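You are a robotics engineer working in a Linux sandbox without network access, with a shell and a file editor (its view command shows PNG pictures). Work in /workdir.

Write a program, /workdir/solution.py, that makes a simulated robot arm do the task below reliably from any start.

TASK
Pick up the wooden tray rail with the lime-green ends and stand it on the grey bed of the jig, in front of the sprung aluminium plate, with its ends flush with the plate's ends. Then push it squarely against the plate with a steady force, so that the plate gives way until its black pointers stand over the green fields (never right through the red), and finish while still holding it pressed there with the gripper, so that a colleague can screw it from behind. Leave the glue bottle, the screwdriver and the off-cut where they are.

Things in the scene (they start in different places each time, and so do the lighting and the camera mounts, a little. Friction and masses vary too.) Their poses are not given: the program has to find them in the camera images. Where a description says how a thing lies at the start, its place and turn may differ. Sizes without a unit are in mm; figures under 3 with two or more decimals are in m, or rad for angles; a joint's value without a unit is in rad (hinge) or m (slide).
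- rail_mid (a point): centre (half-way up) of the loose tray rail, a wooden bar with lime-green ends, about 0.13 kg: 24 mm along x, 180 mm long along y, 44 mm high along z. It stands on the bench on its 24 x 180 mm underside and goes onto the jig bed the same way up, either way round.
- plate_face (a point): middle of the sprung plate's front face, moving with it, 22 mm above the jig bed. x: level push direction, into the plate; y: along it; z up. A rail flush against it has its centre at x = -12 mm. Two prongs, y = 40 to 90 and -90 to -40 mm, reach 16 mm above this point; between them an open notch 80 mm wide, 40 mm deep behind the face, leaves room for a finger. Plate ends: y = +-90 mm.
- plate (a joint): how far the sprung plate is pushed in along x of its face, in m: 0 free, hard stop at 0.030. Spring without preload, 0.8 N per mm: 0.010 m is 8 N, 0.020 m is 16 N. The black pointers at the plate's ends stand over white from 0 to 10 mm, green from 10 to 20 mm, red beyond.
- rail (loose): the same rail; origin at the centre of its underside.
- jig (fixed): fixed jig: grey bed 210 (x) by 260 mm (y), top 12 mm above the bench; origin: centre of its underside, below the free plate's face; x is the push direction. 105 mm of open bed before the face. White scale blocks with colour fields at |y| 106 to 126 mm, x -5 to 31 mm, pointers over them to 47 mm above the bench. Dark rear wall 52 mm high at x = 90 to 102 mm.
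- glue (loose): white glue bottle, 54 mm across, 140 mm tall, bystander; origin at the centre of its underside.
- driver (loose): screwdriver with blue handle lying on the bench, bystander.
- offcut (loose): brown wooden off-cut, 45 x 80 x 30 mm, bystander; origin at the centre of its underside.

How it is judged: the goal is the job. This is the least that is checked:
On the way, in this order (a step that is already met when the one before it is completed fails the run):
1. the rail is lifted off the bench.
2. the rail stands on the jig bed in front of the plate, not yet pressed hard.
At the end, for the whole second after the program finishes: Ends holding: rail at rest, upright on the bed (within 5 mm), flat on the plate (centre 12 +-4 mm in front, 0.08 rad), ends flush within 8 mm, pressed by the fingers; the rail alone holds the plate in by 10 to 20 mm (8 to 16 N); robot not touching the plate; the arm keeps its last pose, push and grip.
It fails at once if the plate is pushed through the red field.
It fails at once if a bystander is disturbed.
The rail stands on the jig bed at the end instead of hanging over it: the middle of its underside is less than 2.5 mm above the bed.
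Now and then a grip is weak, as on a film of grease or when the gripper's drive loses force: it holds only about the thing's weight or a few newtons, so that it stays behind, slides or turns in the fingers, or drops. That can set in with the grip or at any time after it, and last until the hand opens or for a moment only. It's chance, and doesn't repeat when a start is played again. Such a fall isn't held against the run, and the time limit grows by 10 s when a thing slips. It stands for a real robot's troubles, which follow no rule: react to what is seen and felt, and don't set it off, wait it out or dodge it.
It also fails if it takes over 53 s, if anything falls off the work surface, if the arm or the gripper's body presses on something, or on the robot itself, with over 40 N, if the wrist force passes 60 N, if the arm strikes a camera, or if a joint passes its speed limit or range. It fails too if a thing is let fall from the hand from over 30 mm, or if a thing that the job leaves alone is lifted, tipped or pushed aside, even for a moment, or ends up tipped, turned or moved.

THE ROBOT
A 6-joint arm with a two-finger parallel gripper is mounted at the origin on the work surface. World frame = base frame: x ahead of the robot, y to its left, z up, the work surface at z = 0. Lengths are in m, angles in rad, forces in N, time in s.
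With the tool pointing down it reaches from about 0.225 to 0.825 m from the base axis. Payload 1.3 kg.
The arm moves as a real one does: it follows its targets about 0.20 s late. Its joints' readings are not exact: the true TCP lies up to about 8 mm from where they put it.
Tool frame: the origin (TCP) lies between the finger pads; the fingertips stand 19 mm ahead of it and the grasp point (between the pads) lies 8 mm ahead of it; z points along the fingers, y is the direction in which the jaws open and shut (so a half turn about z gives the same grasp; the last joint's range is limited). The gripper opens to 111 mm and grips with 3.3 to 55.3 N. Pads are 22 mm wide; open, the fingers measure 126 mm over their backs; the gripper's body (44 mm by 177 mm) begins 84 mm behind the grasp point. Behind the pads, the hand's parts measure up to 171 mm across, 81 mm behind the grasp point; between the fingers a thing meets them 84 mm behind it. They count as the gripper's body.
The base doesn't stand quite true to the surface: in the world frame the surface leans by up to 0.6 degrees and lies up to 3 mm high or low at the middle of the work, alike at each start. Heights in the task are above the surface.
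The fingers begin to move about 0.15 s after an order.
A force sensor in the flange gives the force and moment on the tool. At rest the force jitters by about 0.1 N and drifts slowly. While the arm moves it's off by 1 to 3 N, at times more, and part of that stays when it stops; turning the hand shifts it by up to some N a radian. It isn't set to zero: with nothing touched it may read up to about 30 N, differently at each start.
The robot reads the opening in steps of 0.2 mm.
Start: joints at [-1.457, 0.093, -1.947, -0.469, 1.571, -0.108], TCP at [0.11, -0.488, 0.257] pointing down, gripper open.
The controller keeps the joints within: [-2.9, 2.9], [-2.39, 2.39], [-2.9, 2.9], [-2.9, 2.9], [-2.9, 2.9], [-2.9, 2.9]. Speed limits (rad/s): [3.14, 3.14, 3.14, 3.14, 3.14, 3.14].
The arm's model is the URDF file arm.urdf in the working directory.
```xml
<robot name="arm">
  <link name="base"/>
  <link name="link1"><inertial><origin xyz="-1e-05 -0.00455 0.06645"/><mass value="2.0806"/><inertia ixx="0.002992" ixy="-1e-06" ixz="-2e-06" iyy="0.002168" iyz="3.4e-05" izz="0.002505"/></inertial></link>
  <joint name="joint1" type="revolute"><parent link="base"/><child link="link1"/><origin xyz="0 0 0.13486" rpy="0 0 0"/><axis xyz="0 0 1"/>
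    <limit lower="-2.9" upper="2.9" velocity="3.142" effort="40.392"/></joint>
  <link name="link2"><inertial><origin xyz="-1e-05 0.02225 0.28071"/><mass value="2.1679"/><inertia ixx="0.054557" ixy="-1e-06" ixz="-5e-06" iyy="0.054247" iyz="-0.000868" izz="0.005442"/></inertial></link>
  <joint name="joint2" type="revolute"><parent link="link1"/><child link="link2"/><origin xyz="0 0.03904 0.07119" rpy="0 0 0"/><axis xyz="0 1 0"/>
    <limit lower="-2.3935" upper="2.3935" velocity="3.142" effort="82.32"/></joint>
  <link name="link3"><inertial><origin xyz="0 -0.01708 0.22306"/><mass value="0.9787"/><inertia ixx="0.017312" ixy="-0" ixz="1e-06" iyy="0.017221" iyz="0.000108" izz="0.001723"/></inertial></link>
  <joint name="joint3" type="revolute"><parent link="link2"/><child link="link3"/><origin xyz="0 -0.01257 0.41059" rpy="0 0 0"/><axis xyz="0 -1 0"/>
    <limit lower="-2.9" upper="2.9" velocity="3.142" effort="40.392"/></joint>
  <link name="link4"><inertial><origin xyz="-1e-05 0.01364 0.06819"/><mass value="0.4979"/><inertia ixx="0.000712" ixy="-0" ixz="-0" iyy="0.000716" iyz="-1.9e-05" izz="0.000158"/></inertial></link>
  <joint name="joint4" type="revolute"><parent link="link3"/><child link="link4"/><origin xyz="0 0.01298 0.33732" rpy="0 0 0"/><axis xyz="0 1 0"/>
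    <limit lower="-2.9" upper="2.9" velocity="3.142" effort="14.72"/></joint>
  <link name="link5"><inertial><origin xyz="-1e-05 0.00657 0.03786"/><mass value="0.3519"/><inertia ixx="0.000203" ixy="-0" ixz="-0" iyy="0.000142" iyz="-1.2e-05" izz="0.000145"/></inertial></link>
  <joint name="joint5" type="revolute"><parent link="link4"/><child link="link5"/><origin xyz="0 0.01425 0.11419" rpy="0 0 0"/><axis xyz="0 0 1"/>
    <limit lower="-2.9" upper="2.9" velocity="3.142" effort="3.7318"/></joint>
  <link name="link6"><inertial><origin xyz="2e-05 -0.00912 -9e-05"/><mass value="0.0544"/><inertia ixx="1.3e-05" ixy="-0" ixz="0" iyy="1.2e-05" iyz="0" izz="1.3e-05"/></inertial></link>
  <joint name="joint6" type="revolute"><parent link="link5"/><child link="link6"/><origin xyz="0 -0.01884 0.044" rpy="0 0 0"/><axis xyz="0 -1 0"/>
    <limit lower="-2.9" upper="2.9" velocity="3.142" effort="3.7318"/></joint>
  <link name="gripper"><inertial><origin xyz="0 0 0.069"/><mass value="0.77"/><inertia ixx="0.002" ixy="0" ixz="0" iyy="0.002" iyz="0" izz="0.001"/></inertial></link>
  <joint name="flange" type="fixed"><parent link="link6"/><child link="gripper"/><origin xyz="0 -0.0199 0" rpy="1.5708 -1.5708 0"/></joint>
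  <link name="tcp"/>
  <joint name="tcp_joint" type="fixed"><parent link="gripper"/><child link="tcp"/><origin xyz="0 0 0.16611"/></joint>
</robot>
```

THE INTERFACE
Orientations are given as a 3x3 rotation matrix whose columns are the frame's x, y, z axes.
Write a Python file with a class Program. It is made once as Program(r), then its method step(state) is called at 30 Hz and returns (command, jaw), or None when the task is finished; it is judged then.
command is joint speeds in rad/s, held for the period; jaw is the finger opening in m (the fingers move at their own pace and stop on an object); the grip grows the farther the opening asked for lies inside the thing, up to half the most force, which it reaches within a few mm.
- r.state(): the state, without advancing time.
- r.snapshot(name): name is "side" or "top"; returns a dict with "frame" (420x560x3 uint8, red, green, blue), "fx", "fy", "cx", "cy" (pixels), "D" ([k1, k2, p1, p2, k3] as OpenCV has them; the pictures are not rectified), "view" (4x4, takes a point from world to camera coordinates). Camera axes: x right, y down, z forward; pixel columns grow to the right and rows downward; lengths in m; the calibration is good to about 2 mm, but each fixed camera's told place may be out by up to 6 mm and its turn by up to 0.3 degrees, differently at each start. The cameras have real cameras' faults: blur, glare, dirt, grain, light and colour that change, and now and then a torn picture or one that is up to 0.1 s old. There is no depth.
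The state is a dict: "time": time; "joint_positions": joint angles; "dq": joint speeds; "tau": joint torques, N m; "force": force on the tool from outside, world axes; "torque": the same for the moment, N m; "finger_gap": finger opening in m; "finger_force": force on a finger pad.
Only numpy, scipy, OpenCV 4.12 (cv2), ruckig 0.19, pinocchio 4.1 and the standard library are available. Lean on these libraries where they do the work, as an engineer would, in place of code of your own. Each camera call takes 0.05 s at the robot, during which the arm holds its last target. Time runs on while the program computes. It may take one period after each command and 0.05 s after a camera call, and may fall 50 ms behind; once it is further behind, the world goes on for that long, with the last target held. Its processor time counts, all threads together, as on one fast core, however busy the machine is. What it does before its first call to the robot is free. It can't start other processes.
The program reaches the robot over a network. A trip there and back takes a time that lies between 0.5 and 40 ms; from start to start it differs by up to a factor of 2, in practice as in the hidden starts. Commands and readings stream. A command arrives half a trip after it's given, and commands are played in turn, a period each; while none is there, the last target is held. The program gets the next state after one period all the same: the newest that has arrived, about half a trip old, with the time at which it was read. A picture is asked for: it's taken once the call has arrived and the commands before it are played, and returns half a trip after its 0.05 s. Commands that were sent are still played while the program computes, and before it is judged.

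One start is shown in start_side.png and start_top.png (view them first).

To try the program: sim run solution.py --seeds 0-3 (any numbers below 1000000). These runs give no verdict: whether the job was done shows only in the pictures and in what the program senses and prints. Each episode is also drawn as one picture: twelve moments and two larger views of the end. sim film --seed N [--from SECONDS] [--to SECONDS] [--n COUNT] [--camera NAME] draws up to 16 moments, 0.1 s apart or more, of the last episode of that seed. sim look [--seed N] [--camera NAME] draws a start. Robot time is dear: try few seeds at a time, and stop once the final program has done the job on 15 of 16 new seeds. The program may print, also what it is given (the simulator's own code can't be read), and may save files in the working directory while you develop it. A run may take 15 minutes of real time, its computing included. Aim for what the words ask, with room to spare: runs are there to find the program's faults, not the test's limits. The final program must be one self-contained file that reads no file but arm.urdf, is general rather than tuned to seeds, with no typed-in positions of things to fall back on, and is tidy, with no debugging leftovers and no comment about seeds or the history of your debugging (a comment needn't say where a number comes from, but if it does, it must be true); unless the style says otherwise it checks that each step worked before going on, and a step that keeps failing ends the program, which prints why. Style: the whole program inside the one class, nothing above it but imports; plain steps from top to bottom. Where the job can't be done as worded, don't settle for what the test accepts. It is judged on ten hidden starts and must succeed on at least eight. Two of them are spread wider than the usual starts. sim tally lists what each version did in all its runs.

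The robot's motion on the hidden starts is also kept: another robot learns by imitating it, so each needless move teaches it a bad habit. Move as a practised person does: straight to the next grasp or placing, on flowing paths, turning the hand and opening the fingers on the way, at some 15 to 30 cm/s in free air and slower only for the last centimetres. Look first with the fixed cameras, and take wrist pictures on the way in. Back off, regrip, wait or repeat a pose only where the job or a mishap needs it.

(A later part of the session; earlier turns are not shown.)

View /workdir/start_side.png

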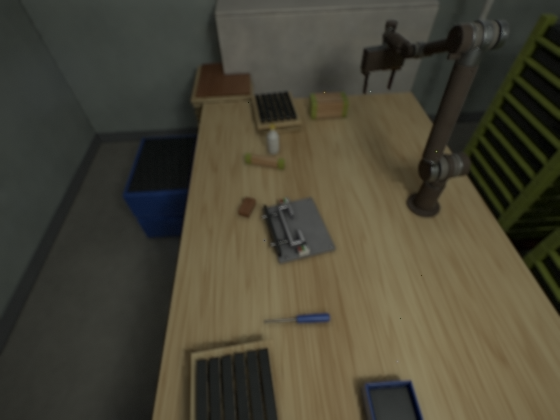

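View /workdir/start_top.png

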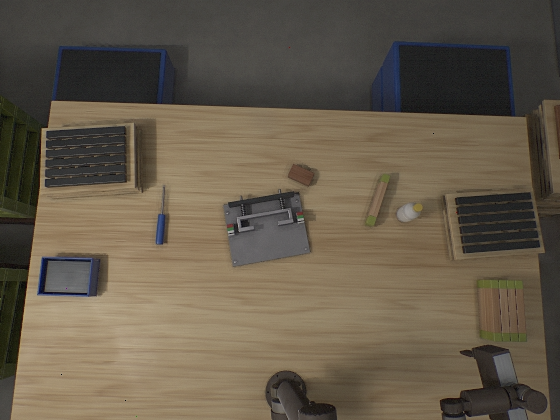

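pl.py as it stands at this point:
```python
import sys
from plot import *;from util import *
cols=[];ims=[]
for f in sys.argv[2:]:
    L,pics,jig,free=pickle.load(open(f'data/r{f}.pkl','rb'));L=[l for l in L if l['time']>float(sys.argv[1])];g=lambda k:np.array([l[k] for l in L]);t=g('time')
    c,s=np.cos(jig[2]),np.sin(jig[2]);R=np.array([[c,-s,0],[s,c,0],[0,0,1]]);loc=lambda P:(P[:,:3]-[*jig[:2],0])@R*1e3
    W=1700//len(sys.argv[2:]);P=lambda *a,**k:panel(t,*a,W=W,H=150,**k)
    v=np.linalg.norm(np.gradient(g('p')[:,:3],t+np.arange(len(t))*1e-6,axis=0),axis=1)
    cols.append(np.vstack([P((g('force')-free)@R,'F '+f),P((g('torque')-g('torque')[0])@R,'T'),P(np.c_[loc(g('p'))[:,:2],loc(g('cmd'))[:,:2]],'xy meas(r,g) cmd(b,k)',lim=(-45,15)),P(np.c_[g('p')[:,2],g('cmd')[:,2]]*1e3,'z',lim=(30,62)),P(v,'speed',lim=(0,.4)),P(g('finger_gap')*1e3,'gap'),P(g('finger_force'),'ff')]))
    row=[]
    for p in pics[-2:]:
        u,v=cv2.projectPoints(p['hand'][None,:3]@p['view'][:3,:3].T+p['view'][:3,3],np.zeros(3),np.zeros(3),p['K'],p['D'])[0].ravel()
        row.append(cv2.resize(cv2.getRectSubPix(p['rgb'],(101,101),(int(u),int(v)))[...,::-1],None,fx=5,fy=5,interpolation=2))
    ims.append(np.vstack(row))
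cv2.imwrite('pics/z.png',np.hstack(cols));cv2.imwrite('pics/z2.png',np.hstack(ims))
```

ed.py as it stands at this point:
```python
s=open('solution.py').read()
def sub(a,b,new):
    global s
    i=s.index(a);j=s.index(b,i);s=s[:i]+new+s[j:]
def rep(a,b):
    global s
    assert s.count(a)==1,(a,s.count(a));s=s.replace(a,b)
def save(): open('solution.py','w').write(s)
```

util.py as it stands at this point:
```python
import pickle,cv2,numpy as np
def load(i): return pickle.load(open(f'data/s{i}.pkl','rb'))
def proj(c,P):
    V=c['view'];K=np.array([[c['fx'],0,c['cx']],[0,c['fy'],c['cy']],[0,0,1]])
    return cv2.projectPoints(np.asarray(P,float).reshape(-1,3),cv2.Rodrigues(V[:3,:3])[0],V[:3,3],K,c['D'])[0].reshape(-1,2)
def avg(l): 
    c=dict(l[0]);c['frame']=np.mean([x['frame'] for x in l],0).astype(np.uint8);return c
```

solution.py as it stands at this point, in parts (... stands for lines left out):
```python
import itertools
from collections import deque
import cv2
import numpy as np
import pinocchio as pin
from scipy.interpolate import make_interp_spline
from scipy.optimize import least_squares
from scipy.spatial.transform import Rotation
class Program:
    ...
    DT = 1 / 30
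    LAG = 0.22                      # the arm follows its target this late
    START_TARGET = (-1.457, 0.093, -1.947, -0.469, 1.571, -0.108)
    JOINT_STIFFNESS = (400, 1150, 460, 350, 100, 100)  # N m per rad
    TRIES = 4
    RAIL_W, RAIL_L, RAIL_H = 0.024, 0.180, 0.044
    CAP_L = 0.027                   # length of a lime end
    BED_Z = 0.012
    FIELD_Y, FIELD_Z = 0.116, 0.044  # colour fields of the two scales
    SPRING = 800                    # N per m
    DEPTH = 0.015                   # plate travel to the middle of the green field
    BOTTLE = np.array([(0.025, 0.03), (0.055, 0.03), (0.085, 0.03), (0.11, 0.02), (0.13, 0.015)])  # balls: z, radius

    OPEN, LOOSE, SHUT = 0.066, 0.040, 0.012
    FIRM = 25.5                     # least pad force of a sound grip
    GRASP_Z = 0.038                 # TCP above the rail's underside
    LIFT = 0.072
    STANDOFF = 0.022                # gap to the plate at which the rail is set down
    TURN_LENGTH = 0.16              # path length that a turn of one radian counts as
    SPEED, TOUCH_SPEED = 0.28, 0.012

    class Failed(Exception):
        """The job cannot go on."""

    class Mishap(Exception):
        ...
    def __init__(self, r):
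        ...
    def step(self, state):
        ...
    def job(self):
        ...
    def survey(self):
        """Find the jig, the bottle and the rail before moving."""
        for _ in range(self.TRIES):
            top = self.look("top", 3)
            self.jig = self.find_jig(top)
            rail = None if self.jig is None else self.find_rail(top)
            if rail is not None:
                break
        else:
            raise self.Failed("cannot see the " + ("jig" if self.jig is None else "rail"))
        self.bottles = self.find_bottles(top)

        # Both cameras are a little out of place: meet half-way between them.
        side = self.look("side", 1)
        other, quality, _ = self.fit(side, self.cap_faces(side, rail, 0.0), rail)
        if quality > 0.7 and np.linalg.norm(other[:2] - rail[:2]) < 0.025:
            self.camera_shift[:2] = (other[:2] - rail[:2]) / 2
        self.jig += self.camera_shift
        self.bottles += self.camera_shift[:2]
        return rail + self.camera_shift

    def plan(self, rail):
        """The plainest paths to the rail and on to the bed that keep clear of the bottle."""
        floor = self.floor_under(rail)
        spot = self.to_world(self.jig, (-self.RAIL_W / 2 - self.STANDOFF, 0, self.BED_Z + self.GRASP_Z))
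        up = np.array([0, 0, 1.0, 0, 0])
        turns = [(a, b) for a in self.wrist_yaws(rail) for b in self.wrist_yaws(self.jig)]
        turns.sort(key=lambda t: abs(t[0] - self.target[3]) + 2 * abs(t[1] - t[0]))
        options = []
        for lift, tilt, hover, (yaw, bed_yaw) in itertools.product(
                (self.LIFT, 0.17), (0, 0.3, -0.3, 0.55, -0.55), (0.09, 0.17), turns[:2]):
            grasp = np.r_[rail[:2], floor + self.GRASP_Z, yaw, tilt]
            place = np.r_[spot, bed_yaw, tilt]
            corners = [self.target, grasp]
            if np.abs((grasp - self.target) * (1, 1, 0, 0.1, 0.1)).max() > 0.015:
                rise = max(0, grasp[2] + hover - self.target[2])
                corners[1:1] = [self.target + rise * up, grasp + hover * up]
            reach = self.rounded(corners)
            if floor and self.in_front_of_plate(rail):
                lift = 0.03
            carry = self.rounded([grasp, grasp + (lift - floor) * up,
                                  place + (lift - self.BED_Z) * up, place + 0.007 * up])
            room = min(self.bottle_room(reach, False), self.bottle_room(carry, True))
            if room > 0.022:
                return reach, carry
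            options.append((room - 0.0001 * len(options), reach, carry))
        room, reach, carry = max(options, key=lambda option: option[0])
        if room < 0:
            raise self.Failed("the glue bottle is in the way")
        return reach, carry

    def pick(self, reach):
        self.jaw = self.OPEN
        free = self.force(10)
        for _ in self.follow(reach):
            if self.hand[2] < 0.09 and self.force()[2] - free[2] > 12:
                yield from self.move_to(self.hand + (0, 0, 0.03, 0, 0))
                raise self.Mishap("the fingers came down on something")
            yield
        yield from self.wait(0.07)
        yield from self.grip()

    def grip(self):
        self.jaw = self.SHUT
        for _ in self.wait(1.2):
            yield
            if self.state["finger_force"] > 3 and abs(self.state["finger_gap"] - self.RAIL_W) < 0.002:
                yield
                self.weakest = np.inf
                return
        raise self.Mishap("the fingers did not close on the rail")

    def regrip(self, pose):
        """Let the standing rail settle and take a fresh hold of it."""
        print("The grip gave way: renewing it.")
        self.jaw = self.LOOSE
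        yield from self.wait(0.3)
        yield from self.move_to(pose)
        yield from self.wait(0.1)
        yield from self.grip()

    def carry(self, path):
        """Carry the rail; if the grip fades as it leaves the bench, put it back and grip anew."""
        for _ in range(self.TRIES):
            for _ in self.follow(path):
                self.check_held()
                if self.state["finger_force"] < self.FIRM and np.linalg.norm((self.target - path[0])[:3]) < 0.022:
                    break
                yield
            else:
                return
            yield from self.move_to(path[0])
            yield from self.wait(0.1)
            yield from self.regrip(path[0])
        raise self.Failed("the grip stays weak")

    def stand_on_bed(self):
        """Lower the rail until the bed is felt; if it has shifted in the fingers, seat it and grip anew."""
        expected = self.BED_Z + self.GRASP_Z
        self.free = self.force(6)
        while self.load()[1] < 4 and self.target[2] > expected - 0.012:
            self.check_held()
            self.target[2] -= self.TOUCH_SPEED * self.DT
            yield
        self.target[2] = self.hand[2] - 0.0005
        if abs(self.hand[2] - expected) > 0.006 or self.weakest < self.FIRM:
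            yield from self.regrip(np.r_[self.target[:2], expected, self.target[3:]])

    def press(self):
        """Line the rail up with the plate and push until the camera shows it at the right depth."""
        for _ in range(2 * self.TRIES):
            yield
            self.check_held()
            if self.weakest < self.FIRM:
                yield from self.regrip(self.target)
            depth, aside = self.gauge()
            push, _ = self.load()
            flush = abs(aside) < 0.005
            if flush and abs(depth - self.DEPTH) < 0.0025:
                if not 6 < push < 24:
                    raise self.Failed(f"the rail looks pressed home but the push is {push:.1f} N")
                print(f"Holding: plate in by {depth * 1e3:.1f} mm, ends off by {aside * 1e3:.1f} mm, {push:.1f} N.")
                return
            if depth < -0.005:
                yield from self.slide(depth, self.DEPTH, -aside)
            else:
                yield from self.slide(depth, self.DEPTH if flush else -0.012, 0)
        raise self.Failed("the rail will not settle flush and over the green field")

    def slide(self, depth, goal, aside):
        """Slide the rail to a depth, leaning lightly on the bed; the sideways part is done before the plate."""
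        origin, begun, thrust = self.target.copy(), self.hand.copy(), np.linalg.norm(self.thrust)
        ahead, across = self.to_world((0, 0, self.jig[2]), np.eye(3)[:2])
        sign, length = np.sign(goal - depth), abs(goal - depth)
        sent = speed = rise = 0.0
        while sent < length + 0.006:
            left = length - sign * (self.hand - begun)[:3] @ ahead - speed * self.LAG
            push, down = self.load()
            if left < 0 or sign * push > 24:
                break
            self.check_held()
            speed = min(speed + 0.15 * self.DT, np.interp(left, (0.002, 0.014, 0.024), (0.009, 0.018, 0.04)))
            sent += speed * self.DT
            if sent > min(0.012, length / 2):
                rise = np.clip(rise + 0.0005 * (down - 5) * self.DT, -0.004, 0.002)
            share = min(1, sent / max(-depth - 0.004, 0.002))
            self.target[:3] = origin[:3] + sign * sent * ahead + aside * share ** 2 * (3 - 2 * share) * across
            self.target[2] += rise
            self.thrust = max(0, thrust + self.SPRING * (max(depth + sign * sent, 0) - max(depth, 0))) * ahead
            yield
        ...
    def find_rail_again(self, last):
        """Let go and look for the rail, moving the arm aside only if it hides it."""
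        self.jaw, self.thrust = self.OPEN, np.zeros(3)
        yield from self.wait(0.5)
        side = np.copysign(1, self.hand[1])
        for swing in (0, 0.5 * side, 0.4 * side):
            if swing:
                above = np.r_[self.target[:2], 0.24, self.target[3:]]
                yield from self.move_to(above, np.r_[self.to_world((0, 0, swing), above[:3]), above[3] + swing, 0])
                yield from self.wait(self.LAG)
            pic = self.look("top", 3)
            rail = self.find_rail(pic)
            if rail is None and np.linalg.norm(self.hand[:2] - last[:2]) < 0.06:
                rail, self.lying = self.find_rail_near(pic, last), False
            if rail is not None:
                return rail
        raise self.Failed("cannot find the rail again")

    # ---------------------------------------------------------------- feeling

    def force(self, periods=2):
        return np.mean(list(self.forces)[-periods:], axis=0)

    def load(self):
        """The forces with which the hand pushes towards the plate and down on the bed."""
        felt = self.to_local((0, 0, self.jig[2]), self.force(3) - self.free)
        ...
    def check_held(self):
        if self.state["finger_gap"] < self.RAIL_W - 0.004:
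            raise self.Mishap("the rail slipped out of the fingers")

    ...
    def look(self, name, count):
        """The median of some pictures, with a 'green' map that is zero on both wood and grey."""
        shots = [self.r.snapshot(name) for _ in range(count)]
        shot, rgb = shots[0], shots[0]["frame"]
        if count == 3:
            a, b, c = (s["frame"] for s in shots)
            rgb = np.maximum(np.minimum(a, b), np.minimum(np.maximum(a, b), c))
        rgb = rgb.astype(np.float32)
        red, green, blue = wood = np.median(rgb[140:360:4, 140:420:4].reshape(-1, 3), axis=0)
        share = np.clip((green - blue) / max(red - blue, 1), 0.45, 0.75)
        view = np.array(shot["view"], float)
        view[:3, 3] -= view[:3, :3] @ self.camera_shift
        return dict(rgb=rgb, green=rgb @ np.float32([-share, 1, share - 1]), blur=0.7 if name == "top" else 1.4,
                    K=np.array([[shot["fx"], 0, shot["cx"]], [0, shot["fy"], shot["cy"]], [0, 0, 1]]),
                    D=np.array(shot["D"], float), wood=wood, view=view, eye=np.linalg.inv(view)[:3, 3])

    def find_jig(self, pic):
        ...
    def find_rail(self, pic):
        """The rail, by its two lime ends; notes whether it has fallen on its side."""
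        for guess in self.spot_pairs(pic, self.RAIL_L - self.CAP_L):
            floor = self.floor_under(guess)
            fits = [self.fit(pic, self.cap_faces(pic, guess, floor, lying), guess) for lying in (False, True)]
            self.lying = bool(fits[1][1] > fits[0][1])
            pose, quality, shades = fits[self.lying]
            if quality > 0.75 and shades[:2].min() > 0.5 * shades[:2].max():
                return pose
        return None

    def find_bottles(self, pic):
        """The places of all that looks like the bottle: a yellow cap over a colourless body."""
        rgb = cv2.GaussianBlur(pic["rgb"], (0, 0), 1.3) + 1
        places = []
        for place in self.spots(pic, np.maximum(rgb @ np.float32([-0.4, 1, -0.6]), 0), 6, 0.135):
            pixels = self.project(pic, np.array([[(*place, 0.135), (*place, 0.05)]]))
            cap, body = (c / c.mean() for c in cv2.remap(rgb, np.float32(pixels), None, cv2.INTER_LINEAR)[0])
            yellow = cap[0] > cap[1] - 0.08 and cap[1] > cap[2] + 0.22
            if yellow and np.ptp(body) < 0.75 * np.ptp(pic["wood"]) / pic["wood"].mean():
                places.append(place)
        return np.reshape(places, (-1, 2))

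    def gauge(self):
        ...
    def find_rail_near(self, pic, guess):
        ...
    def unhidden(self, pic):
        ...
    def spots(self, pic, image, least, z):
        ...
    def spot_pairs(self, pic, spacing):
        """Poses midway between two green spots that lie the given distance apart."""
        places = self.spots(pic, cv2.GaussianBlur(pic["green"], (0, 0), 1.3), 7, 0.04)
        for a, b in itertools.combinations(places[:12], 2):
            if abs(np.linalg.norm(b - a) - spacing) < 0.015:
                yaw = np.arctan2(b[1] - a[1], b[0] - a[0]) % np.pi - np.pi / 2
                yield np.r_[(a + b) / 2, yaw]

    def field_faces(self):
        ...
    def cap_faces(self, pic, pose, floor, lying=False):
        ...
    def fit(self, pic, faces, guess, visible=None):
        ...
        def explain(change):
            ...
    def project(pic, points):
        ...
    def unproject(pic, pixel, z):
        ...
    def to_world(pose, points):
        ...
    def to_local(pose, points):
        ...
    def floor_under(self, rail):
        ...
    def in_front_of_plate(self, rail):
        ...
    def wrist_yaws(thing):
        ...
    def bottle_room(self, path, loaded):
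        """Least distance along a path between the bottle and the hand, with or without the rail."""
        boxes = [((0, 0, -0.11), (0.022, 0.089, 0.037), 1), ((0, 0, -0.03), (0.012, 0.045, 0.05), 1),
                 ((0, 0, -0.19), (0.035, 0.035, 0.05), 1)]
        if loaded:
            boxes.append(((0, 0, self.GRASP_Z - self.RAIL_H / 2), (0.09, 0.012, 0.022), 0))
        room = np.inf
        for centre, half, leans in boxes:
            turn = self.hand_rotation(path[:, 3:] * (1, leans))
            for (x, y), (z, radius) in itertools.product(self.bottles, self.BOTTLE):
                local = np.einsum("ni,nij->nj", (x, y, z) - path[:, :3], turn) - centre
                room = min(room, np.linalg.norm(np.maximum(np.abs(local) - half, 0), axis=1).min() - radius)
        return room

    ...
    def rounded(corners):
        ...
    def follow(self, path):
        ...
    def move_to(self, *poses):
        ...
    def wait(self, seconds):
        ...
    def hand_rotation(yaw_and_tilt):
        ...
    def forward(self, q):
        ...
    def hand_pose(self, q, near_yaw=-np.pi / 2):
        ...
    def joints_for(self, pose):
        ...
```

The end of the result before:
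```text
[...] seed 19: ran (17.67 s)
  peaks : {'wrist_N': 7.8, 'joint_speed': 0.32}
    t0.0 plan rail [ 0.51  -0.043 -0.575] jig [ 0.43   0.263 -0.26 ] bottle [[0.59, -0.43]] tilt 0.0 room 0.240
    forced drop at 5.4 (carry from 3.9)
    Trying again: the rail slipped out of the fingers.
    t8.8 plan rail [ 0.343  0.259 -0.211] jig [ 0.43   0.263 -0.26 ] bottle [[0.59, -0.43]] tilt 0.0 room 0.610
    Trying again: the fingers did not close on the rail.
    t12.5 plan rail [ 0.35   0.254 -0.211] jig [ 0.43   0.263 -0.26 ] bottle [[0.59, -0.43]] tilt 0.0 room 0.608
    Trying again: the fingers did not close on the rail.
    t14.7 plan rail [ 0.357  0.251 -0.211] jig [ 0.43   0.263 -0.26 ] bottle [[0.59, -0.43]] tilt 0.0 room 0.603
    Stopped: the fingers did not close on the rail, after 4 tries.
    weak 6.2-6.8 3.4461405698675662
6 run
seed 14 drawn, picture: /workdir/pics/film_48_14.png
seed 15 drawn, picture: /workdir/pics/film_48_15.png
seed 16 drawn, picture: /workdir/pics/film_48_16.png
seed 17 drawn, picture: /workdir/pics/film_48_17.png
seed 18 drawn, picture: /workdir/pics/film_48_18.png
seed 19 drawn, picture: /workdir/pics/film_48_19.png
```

```bash
cd /workdir; python3 pl.py 4 15 16 19
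```

View /workdir/pics/z.png

View /workdir/pics/z2.png

View /workdir/pics/film_48_19.png

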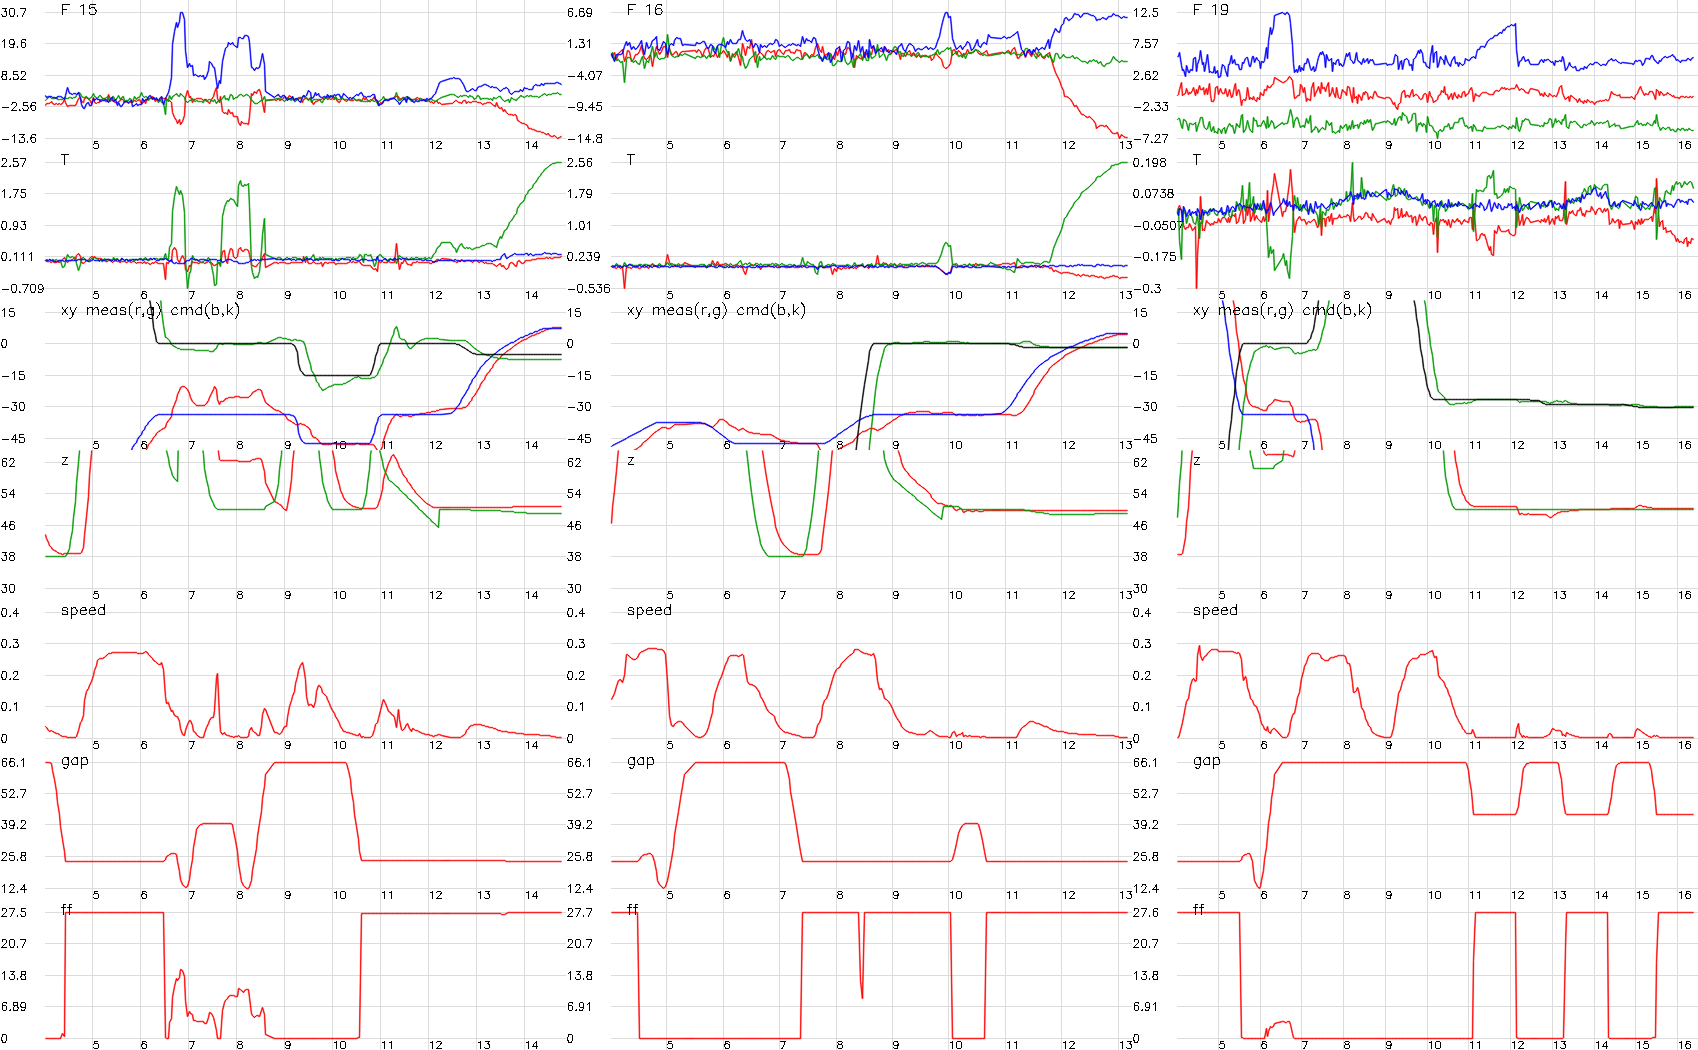

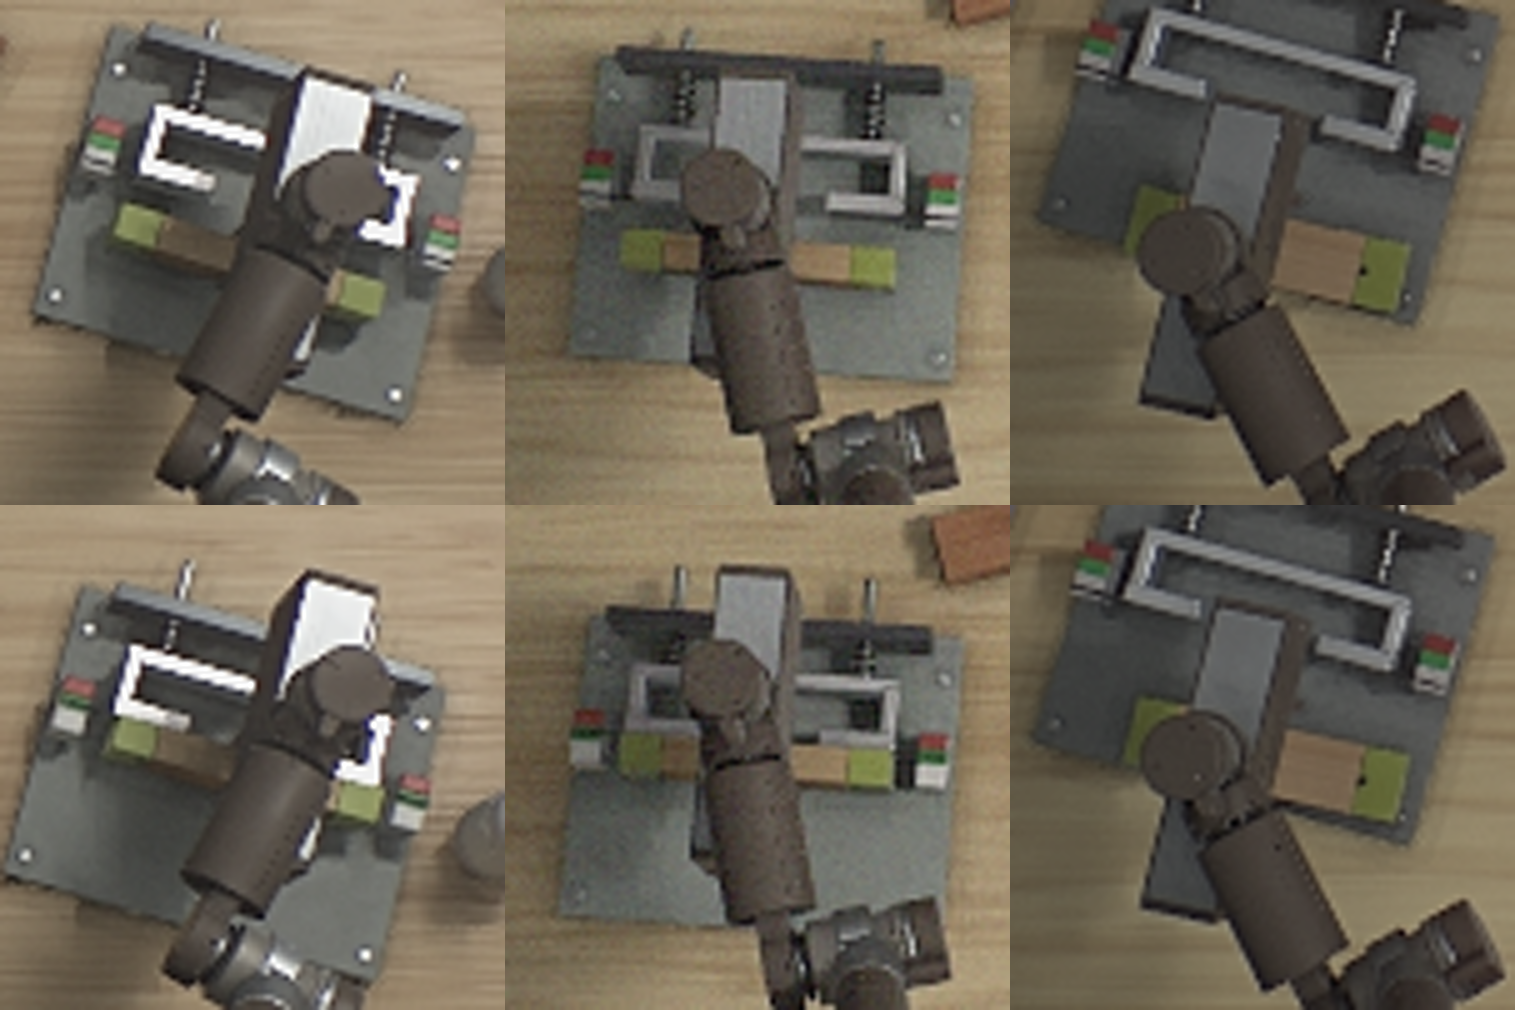

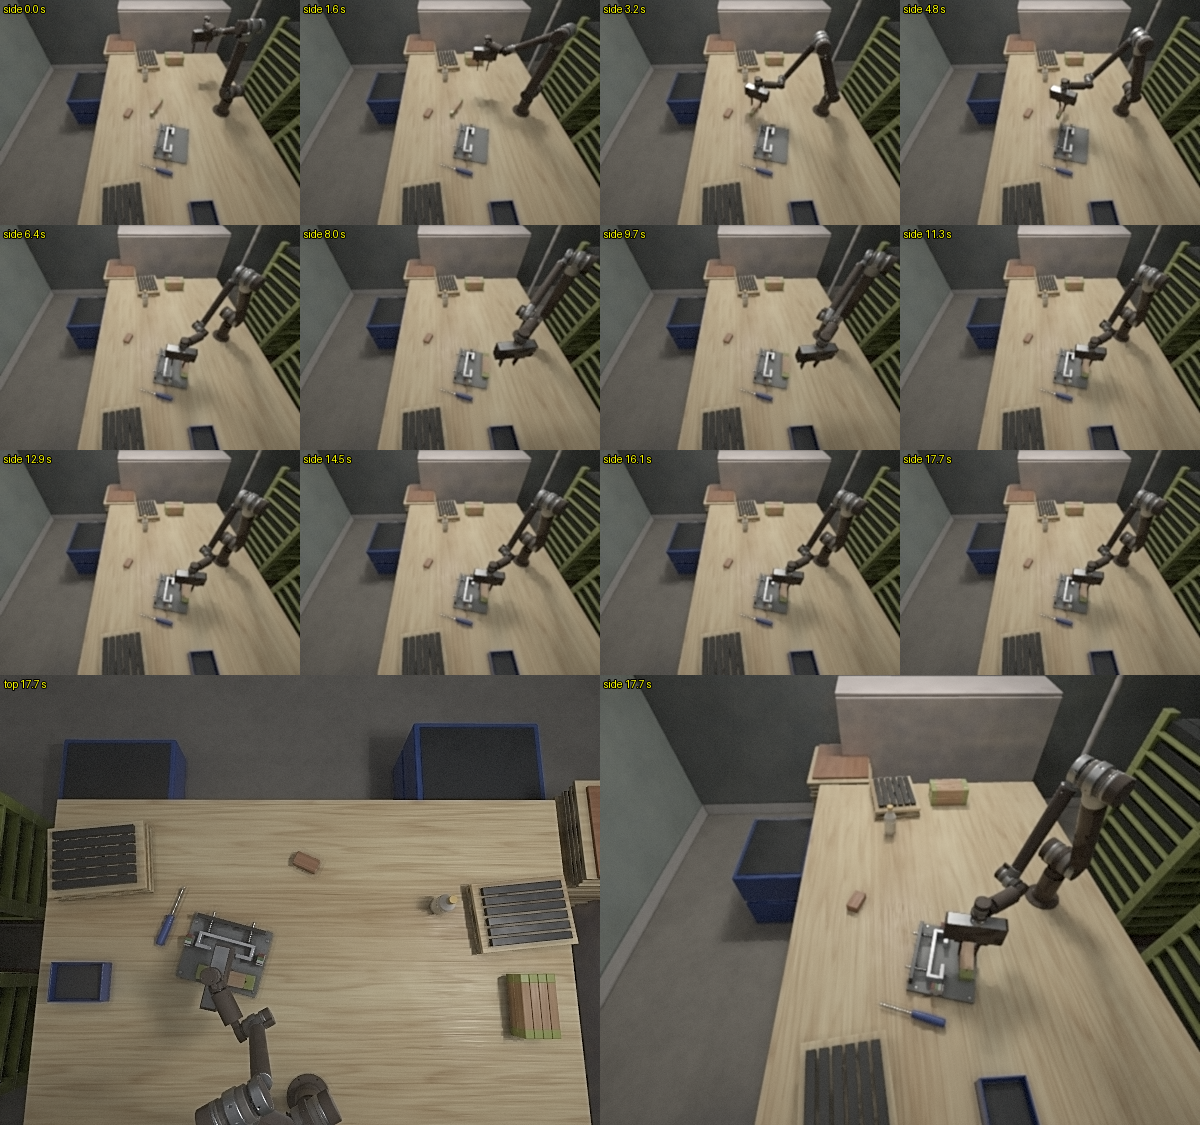

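```bash
cd /workdir; python3 - <<'E'
from ed import *
sub("    def pick","    def grip",'''    def pick(self, reach):
        self.jaw = self.NARROW if self.floor_under(reach[-1, [0, 1, 3]]) else self.OPEN
        yield from self.lower_fingers(reach)
        yield from self.grip()

    def lower_fingers(self, path):
        free = self.force(10)
        for _ in itertools.chain(self.follow(path), self.wait(0.07)):
            if self.hand[2] > 0.1:
                free = self.force(10)
            elif self.force(2)[2] - free[2] > 10:
                raise self.Mishap("the fingers came down on something")
            yield

''')
rep("OPEN, LOOSE, SHUT = 0.066, 0.040, 0.012","OPEN, NARROW, SHUT = 0.066, 0.050, 0.012")
rep('''        self.jaw = self.LOOSE
        yield from self.wait(0.3)
        yield from self.move_to(pose)
        yield from self.wait(0.1)
''','''        self.jaw = self.NARROW
        yield from self.wait(0.3)
        yield from self.lower_fingers(self.rounded([self.target, pose]))
''')
rep('''        raise self.Mishap("the fingers did not''','''        if abs(self.state["finger_gap"] - self.RAIL_H) < 0.002:
            raise self.Failed("the rail has fallen on its side")
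        raise self.Mishap("the fingers did not''')
sub("    def carry","    def slide",'''    def carry(self, path):
        """Carry the rail to just above the bed; if the grip fades on lifting, put it back and grip anew."""
        for _ in range(self.TRIES):
            for _ in self.follow(path):
                self.check_held()
                gone, left = np.linalg.norm((path[[0, -1]] - self.target)[:, :3], axis=1)
                if self.weakest < self.FIRM and gone < min(0.022, left):
                    break
                if self.weakest < self.FIRM and left < 0.026 and np.allclose(self.target[:2], path[-1, :2], atol=0.002):
                    return          # the rail may hang low: feel for the bed from here
                yield
            else:
                return
            yield from self.move_to(path[0])
            yield from self.wait(0.1)
            yield from self.regrip(path[0])
        raise self.Failed("the grip stays weak")

    def stand_on_bed(self):
        """Set the rail down; if it may have shifted in the fingers, seat it and grip anew."""
        self.free = self.force(10)
        yield from self.touch_bed(4)
        if abs(self.hand[2] - self.PLACE_Z) > 0.006 or self.weakest < self.FIRM:
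            yield from self.regrip(np.r_[self.target[:2], self.PLACE_Z, self.target[3:]])

    def touch_bed(self, force):
        """Lower the rail until the bed pushes back with the given force."""
        if self.load()[1] >= force:
            return
        while self.load()[1] < force:
            self.check_held()
            if self.hand[2] < self.PLACE_Z - (0.003 if self.state["finger_force"] < self.FIRM else 0.008):
                self.weakest = 0.0  # the rail is being pushed up between the fingers
                break
            self.target[2] -= self.TOUCH_SPEED * self.DT * (2 if self.target[2] > self.PLACE_Z + 0.008 else 1)
            yield
        self.target[2] = self.hand[2] - 0.0005
        yield

    def press(self):
        """Line the rail up with the plate and push until the camera shows it at the right depth."""
        for _ in range(2 * self.TRIES):
            if self.weakest < self.FIRM:
                yield from self.regrip(np.r_[self.target[:2], self.PLACE_Z, self.target[3:]])
            depth, aside = self.gauge()
            yield
            self.check_held()
            push, down = self.load()
            flush = abs(aside) < 0.005
            yield from self.touch_bed(2.5)
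            if depth < -0.005:
                yield from self.slide(depth, self.DEPTH, -aside)
            elif not flush:
                yield from self.slide(depth, -0.012, 0)
            elif abs(depth - self.DEPTH) > 0.0025:
                yield from self.slide(depth, self.DEPTH, 0)
            elif not 6 < push < 24:
                raise self.Failed(f"the rail looks pressed home but the push is {push:.1f} N")
            elif down >= 2.5 and self.weakest >= self.FIRM:
                print(f"Holding: plate in by {depth * 1e3:.1f} mm, ends off by {aside * 1e3:.1f} mm, {push:.1f} N.")
                return
        raise self.Failed("the rail will not settle flush and over the green field")

''')
rep("    LIFT = 0.072\n","    PLACE_Z = BED_Z + GRASP_Z\n    LIFT = 0.072\n")
rep("0, self.BED_Z + self.GRASP_Z))","0, self.PLACE_Z))")
rep("        yield from self.wait(0.5)\n",'''        if self.target[2] < 0.1:
            self.target[2] = max(self.target[2], self.hand[2])
            yield from self.wait(0.25)
            yield from self.move_to(np.r_[self.target[:2], 0.1, self.target[3:]])
        yield from self.wait(0.4)
''')
rep('''self.RAIL_W - 0.004:''','''self.RAIL_W - 0.003:''')
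rep("def force(self, periods=2)","def force(self, periods)")
# perception
rep('''        return dict(rgb=rgb, green=rgb @ np.float32([-share, 1, share - 1]), blur=0.7 if name == "top" else 1.4,''','''        green = cv2.GaussianBlur(rgb @ np.float32([-share, 1, share - 1]), (0, 0), 0.7)
        return dict(rgb=rgb, green=green, blur=1.1 if name == "top" else 1.7,''')
rep('cv2.GaussianBlur(pic["green"], (0, 0), 1.3), 7','cv2.GaussianBlur(pic["green"], (0, 0), 1.1), 6')
rep("shades[:2].min() > 0.5 *","shades[:2].min() > 0.35 *")
sub("    def find_bottles","    def gauge",'''    def find_bottle(self, pic, rail):
        """The bottle's place, by its yellow cap over a colourless body."""
        rgb = cv2.GaussianBlur(pic["rgb"], (0, 0), 1.3) + 1
        ends = self.project(pic, self.to_world(rail, self.cap_faces(pic, rail, 0.0)[:2].mean(axis=1)))
        found, most_yellow = None, 0.22
        for place in self.spots(pic, np.maximum(rgb @ np.float32([-0.4, 1, -0.6]), 0), 6, 0.135):
            pixels = self.project(pic, np.array([[(*place, 0.135), (*place, 0.05)]]))
            cap, body = (c / c.mean() for c in cv2.remap(rgb, np.float32(pixels), None, cv2.INTER_LINEAR)[0])
            greenish = cap[1] > cap[0] + 0.08 or np.linalg.norm(ends - pixels[0, 0], axis=1).min() < 7
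            pale = np.ptp(body) < 0.75 * np.ptp(pic["wood"]) / pic["wood"].mean()
            if pale and not greenish and cap[1] - cap[2] > most_yellow:
                found, most_yellow = place, cap[1] - cap[2]
        return found

''')
rep("        self.bottles = self.find_bottles(top)\n","        self.bottle = self.find_bottle(top, rail)\n")
rep("        self.bottles += self.camera_shift[:2]\n",'''        if self.bottle is None:
            print("No glue bottle is seen.")
        else:
            self.bottle += self.camera_shift[:2]
''')
rep('''            for (x, y), (z, radius) in itertools.product(self.bottles, self.BOTTLE):
                local = np.einsum("ni,nij->nj", (x, y, z) -''','''            for z, radius in self.BOTTLE:
                local = np.einsum("ni,nij->nj", (*self.bottle, z) -''')
rep("        boxes = [((0, 0, -0.11)","        if self.bottle is None:\n            return np.inf\n        boxes = [((0, 0, -0.11)")
rep('''            if rail is not None:
                return rail
''','''            if rail is not None and self.lying:
                raise self.Failed("the rail has fallen on its side")
            if rail is not None:
                return rail
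''')
save()
E
sed -i 's/s.bottles.round(2).tolist()/s.bottle/' wrap.txt
mkdir -p looks; time (for s in $(seq 1000 1159); do f=$(sim look --seed $s --camera top | grep -o '/workdir.*png'); cp $f looks/$s.png; done)
cat > t5.py <<'E'
from util import *; from solution import Program; import glob
np.set_printoptions(precision=3,suppress=True,linewidth=200)
c=load(5)['top'][0]
class R:
    def snapshot(s,n): return dict(c,frame=cv2.imread(f)[...,::-1].copy())
O=[]
for f in sorted(glob.glob('looks/*')):
    p=Program(R());pic=p.look('top',1);p.jig=p.find_jig(pic)
    if p.jig is None: print(f,'nojig');continue
    qj=p.fit(pic,p.field_faces(),p.jig)[1]
    r=p.find_rail(pic)
    qs=sorted([max(p.fit(pic,p.cap_faces(pic,g,0,l),g)[1] for l in (0,1)) for g in p.spot_pairs(pic,.153)]+[0,0])[::-1]
    if r is None: print(f,'norail',qs);continue
    p.bottle=p.find_bottle(pic,r)
    if p.bottle is None: print(f,'nobottle');continue
    a,b=p.plan(r);room=min(p.bottle_room(a,0),p.bottle_room(b,1))
    if p.lying or qs[0]<.85 or qs[1]>.7 or qj<.88 or b[0,4] or room<.04 or abs(p.bottle[1]+.43)>.08: print(f,p.lying,np.round(qs[:2],2),round(qj,2),r,p.bottle,b[0,4],room)
    O.append(np.r_[r,p.jig,p.bottle,np.abs(p.to_local(p.jig,r)[1])])
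print(len(O),np.min(O,0),np.max(O,0))
E
python3 t5.py
```

```text
looks/1009.png False [0.95 0.  ] 0.99 [0.626 0.135 0.51 ] [ 0.621 -0.342] 0.0 0.08605185387093205
looks/1011.png False [0.92 0.86] 0.98 [ 0.527 -0.266  0.258] [ 0.504 -0.452] 0.0 0.07184672804120858
looks/1016.png False [0.97 0.72] 0.96 [ 0.625  0.171 -1.39 ] [ 0.55  -0.462] 0.0 0.14586220444520392
looks/1021.png False [0.97 0.81] 0.99 [ 0.435 -0.234 -0.441] [ 0.456 -0.4  ] 0.0 0.06283081329308028
looks/1031.png False [0.98 0.76] 0.98 [ 0.57  -0.09  -1.309] [ 0.5   -0.484] 0.0 0.2057041435629241
looks/1036.png False [0.98 0.  ] 0.93 [ 0.532  0.201 -1.464] [ 0.688 -0.523] 0.0 0.34699351456625804
looks/1065.png False [0.95 0.87] 0.94 [ 0.636 -0.264 -0.601] [ 0.574 -0.446] 0.0 0.07355474935067771
looks/1077.png False [0.98 0.  ] 0.92 [ 0.49  -0.267  0.512] [ 0.489 -0.397] 0.0 0.027410314399873466
looks/1082.png nobottle
looks/1102.png False [0.92 0.79] 0.96 [ 0.476 -0.193 -0.553] [ 0.505 -0.453] 0.0 0.156758007213162
looks/1115.png nobottle
looks/1119.png nobottle
looks/1121.png False [0.96 0.82] 0.97 [ 0.532 -0.279  1.086] [ 0.576 -0.42 ] 0.0 0.0579830916407955
looks/1147.png False [0.96 0.85] 0.96 [ 0.556 -0.255  0.394] [ 0.592 -0.434] 0.0 0.061808056565161126
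157 [ 0.377 -0.316 -1.545  0.371 -0.302 -0.341  0.376 -0.523  0.14 ] [ 0.668  0.31   1.519  0.668  0.309  0.291  0.692 -0.342  0.552]

real	5m11.915s
user	0m5.194s
sys	0m1.807s
```

```bash
cd /workdir; python3 - <<'E'
exec(open('t5.py').read().split('O=[]')[0])
ims=[]
for n in (1082,1115,1119,1036,1077,1065):
    f=f'looks/{n}.png';p=Program(R());pic=p.look('top',1);rgb=cv2.GaussianBlur(pic["rgb"], (0, 0), 1.3) + 1
    ims.append(cv2.resize(cv2.imread(f)[130:290,310:490],None,fx=3,fy=3,interpolation=2))
    for place in p.spots(pic, np.maximum(rgb @ np.float32([-0.4, 1, -0.6]), 0), 6, 0.135):
        px=p.project(pic, np.array([[(*place, 0.135), (*place, 0.05)]]))
        cap, body = (c / c.mean() for c in cv2.remap(rgb, np.float32(px), None, cv2.INTER_LINEAR)[0])
        print(n,place,cap,round(np.ptp(body)/np.ptp(pic['wood'])*pic['wood'].mean(),2))
cv2.imwrite('pics/z.png',np.vstack([np.hstack(ims[:3]),np.hstack(ims[3:])]))
E
```

View /workdir/pics/z.png

```text
1082 [ 0.548 -0.173] [1.179 1.149 0.672] 1.38
1082 [ 0.606 -0.303] [1.184 1.125 0.69 ] 1.17
1082 [ 0.443 -0.012] [0.98 1.17 0.85] 0.32
1082 [ 0.546 -0.451] [1.224 1.073 0.703] 0.8
1082 [0.405 0.199] [0.945 1.187 0.868] 0.18
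1082 [-0.018 -0.415] [1.164 1.04  0.796] 0.96
1115 [ 0.514 -0.208] [1.096 1.156 0.748] 0.83
1115 [ 0.371 -0.197] [1.093 1.154 0.753] 0.84
1115 [0.56  0.118] [0.95  1.173 0.877] 0.17
1115 [0.631 0.321] [0.951 1.168 0.881] 0.19
1115 [ 0.486 -0.418] [1.05  1.036 0.914] 0.34
1119 [0.565 0.049] [1.067 1.162 0.77 ] 1.14
1119 [0.51 0.18] [1.08  1.149 0.77 ] 1.22
1119 [ 0.498 -0.273] [0.925 1.096 0.979] 0.49
1119 [ 0.552 -0.061] [0.885 1.105 1.01 ] 0.64
1119 [ 0.544 -0.489] [1.074 1.041 0.885] 0.24
1119 [-0.043 -0.726] [1.099 1.033 0.868] 0.6
1036 [0.59  0.199] [1.188 1.155 0.656] 1.15
1036 [0.447 0.183] [1.151 1.146 0.704] 1.06
1036 [ 0.569 -0.188] [0.961 1.182 0.857] 0.12
1036 [ 0.688 -0.523] [1.275 1.135 0.59 ] 0.2
1036 [0.632 0.023] [1.    1.152 0.848] 0.23
1077 [ 0.489 -0.397] [1.209 1.149 0.642] 0.2
1077 [ 0.514 -0.307] [1.081 1.204 0.715] 1.09
1077 [ 0.445 -0.184] [1.079 1.199 0.722] 1.23
1077 [0.607 0.175] [0.9   1.171 0.929] 0.28
1077 [0.583 0.384] [0.917 1.165 0.918] 0.4
1065 [ 0.574 -0.446] [1.247 1.091 0.663] 0.6
1065 [ 0.656 -0.184] [1.166 1.136 0.698] 1.47
1065 [ 0.576 -0.301] [1.171 1.121 0.709] 1.35
1065 [0.434 0.16 ] [0.931 1.166 0.904] 0.17
1065 [ 0.464 -0.053] [0.975 1.119 0.906] 0.14
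1065 [ 0.193 -0.698] [1.085 1.068 0.847] 0.62
1065 [ 0.192 -0.641] [1.073 1.056 0.871] 0.76
1065 [ 0.192 -0.64 ] [1.074 1.057 0.869] 0.76
```

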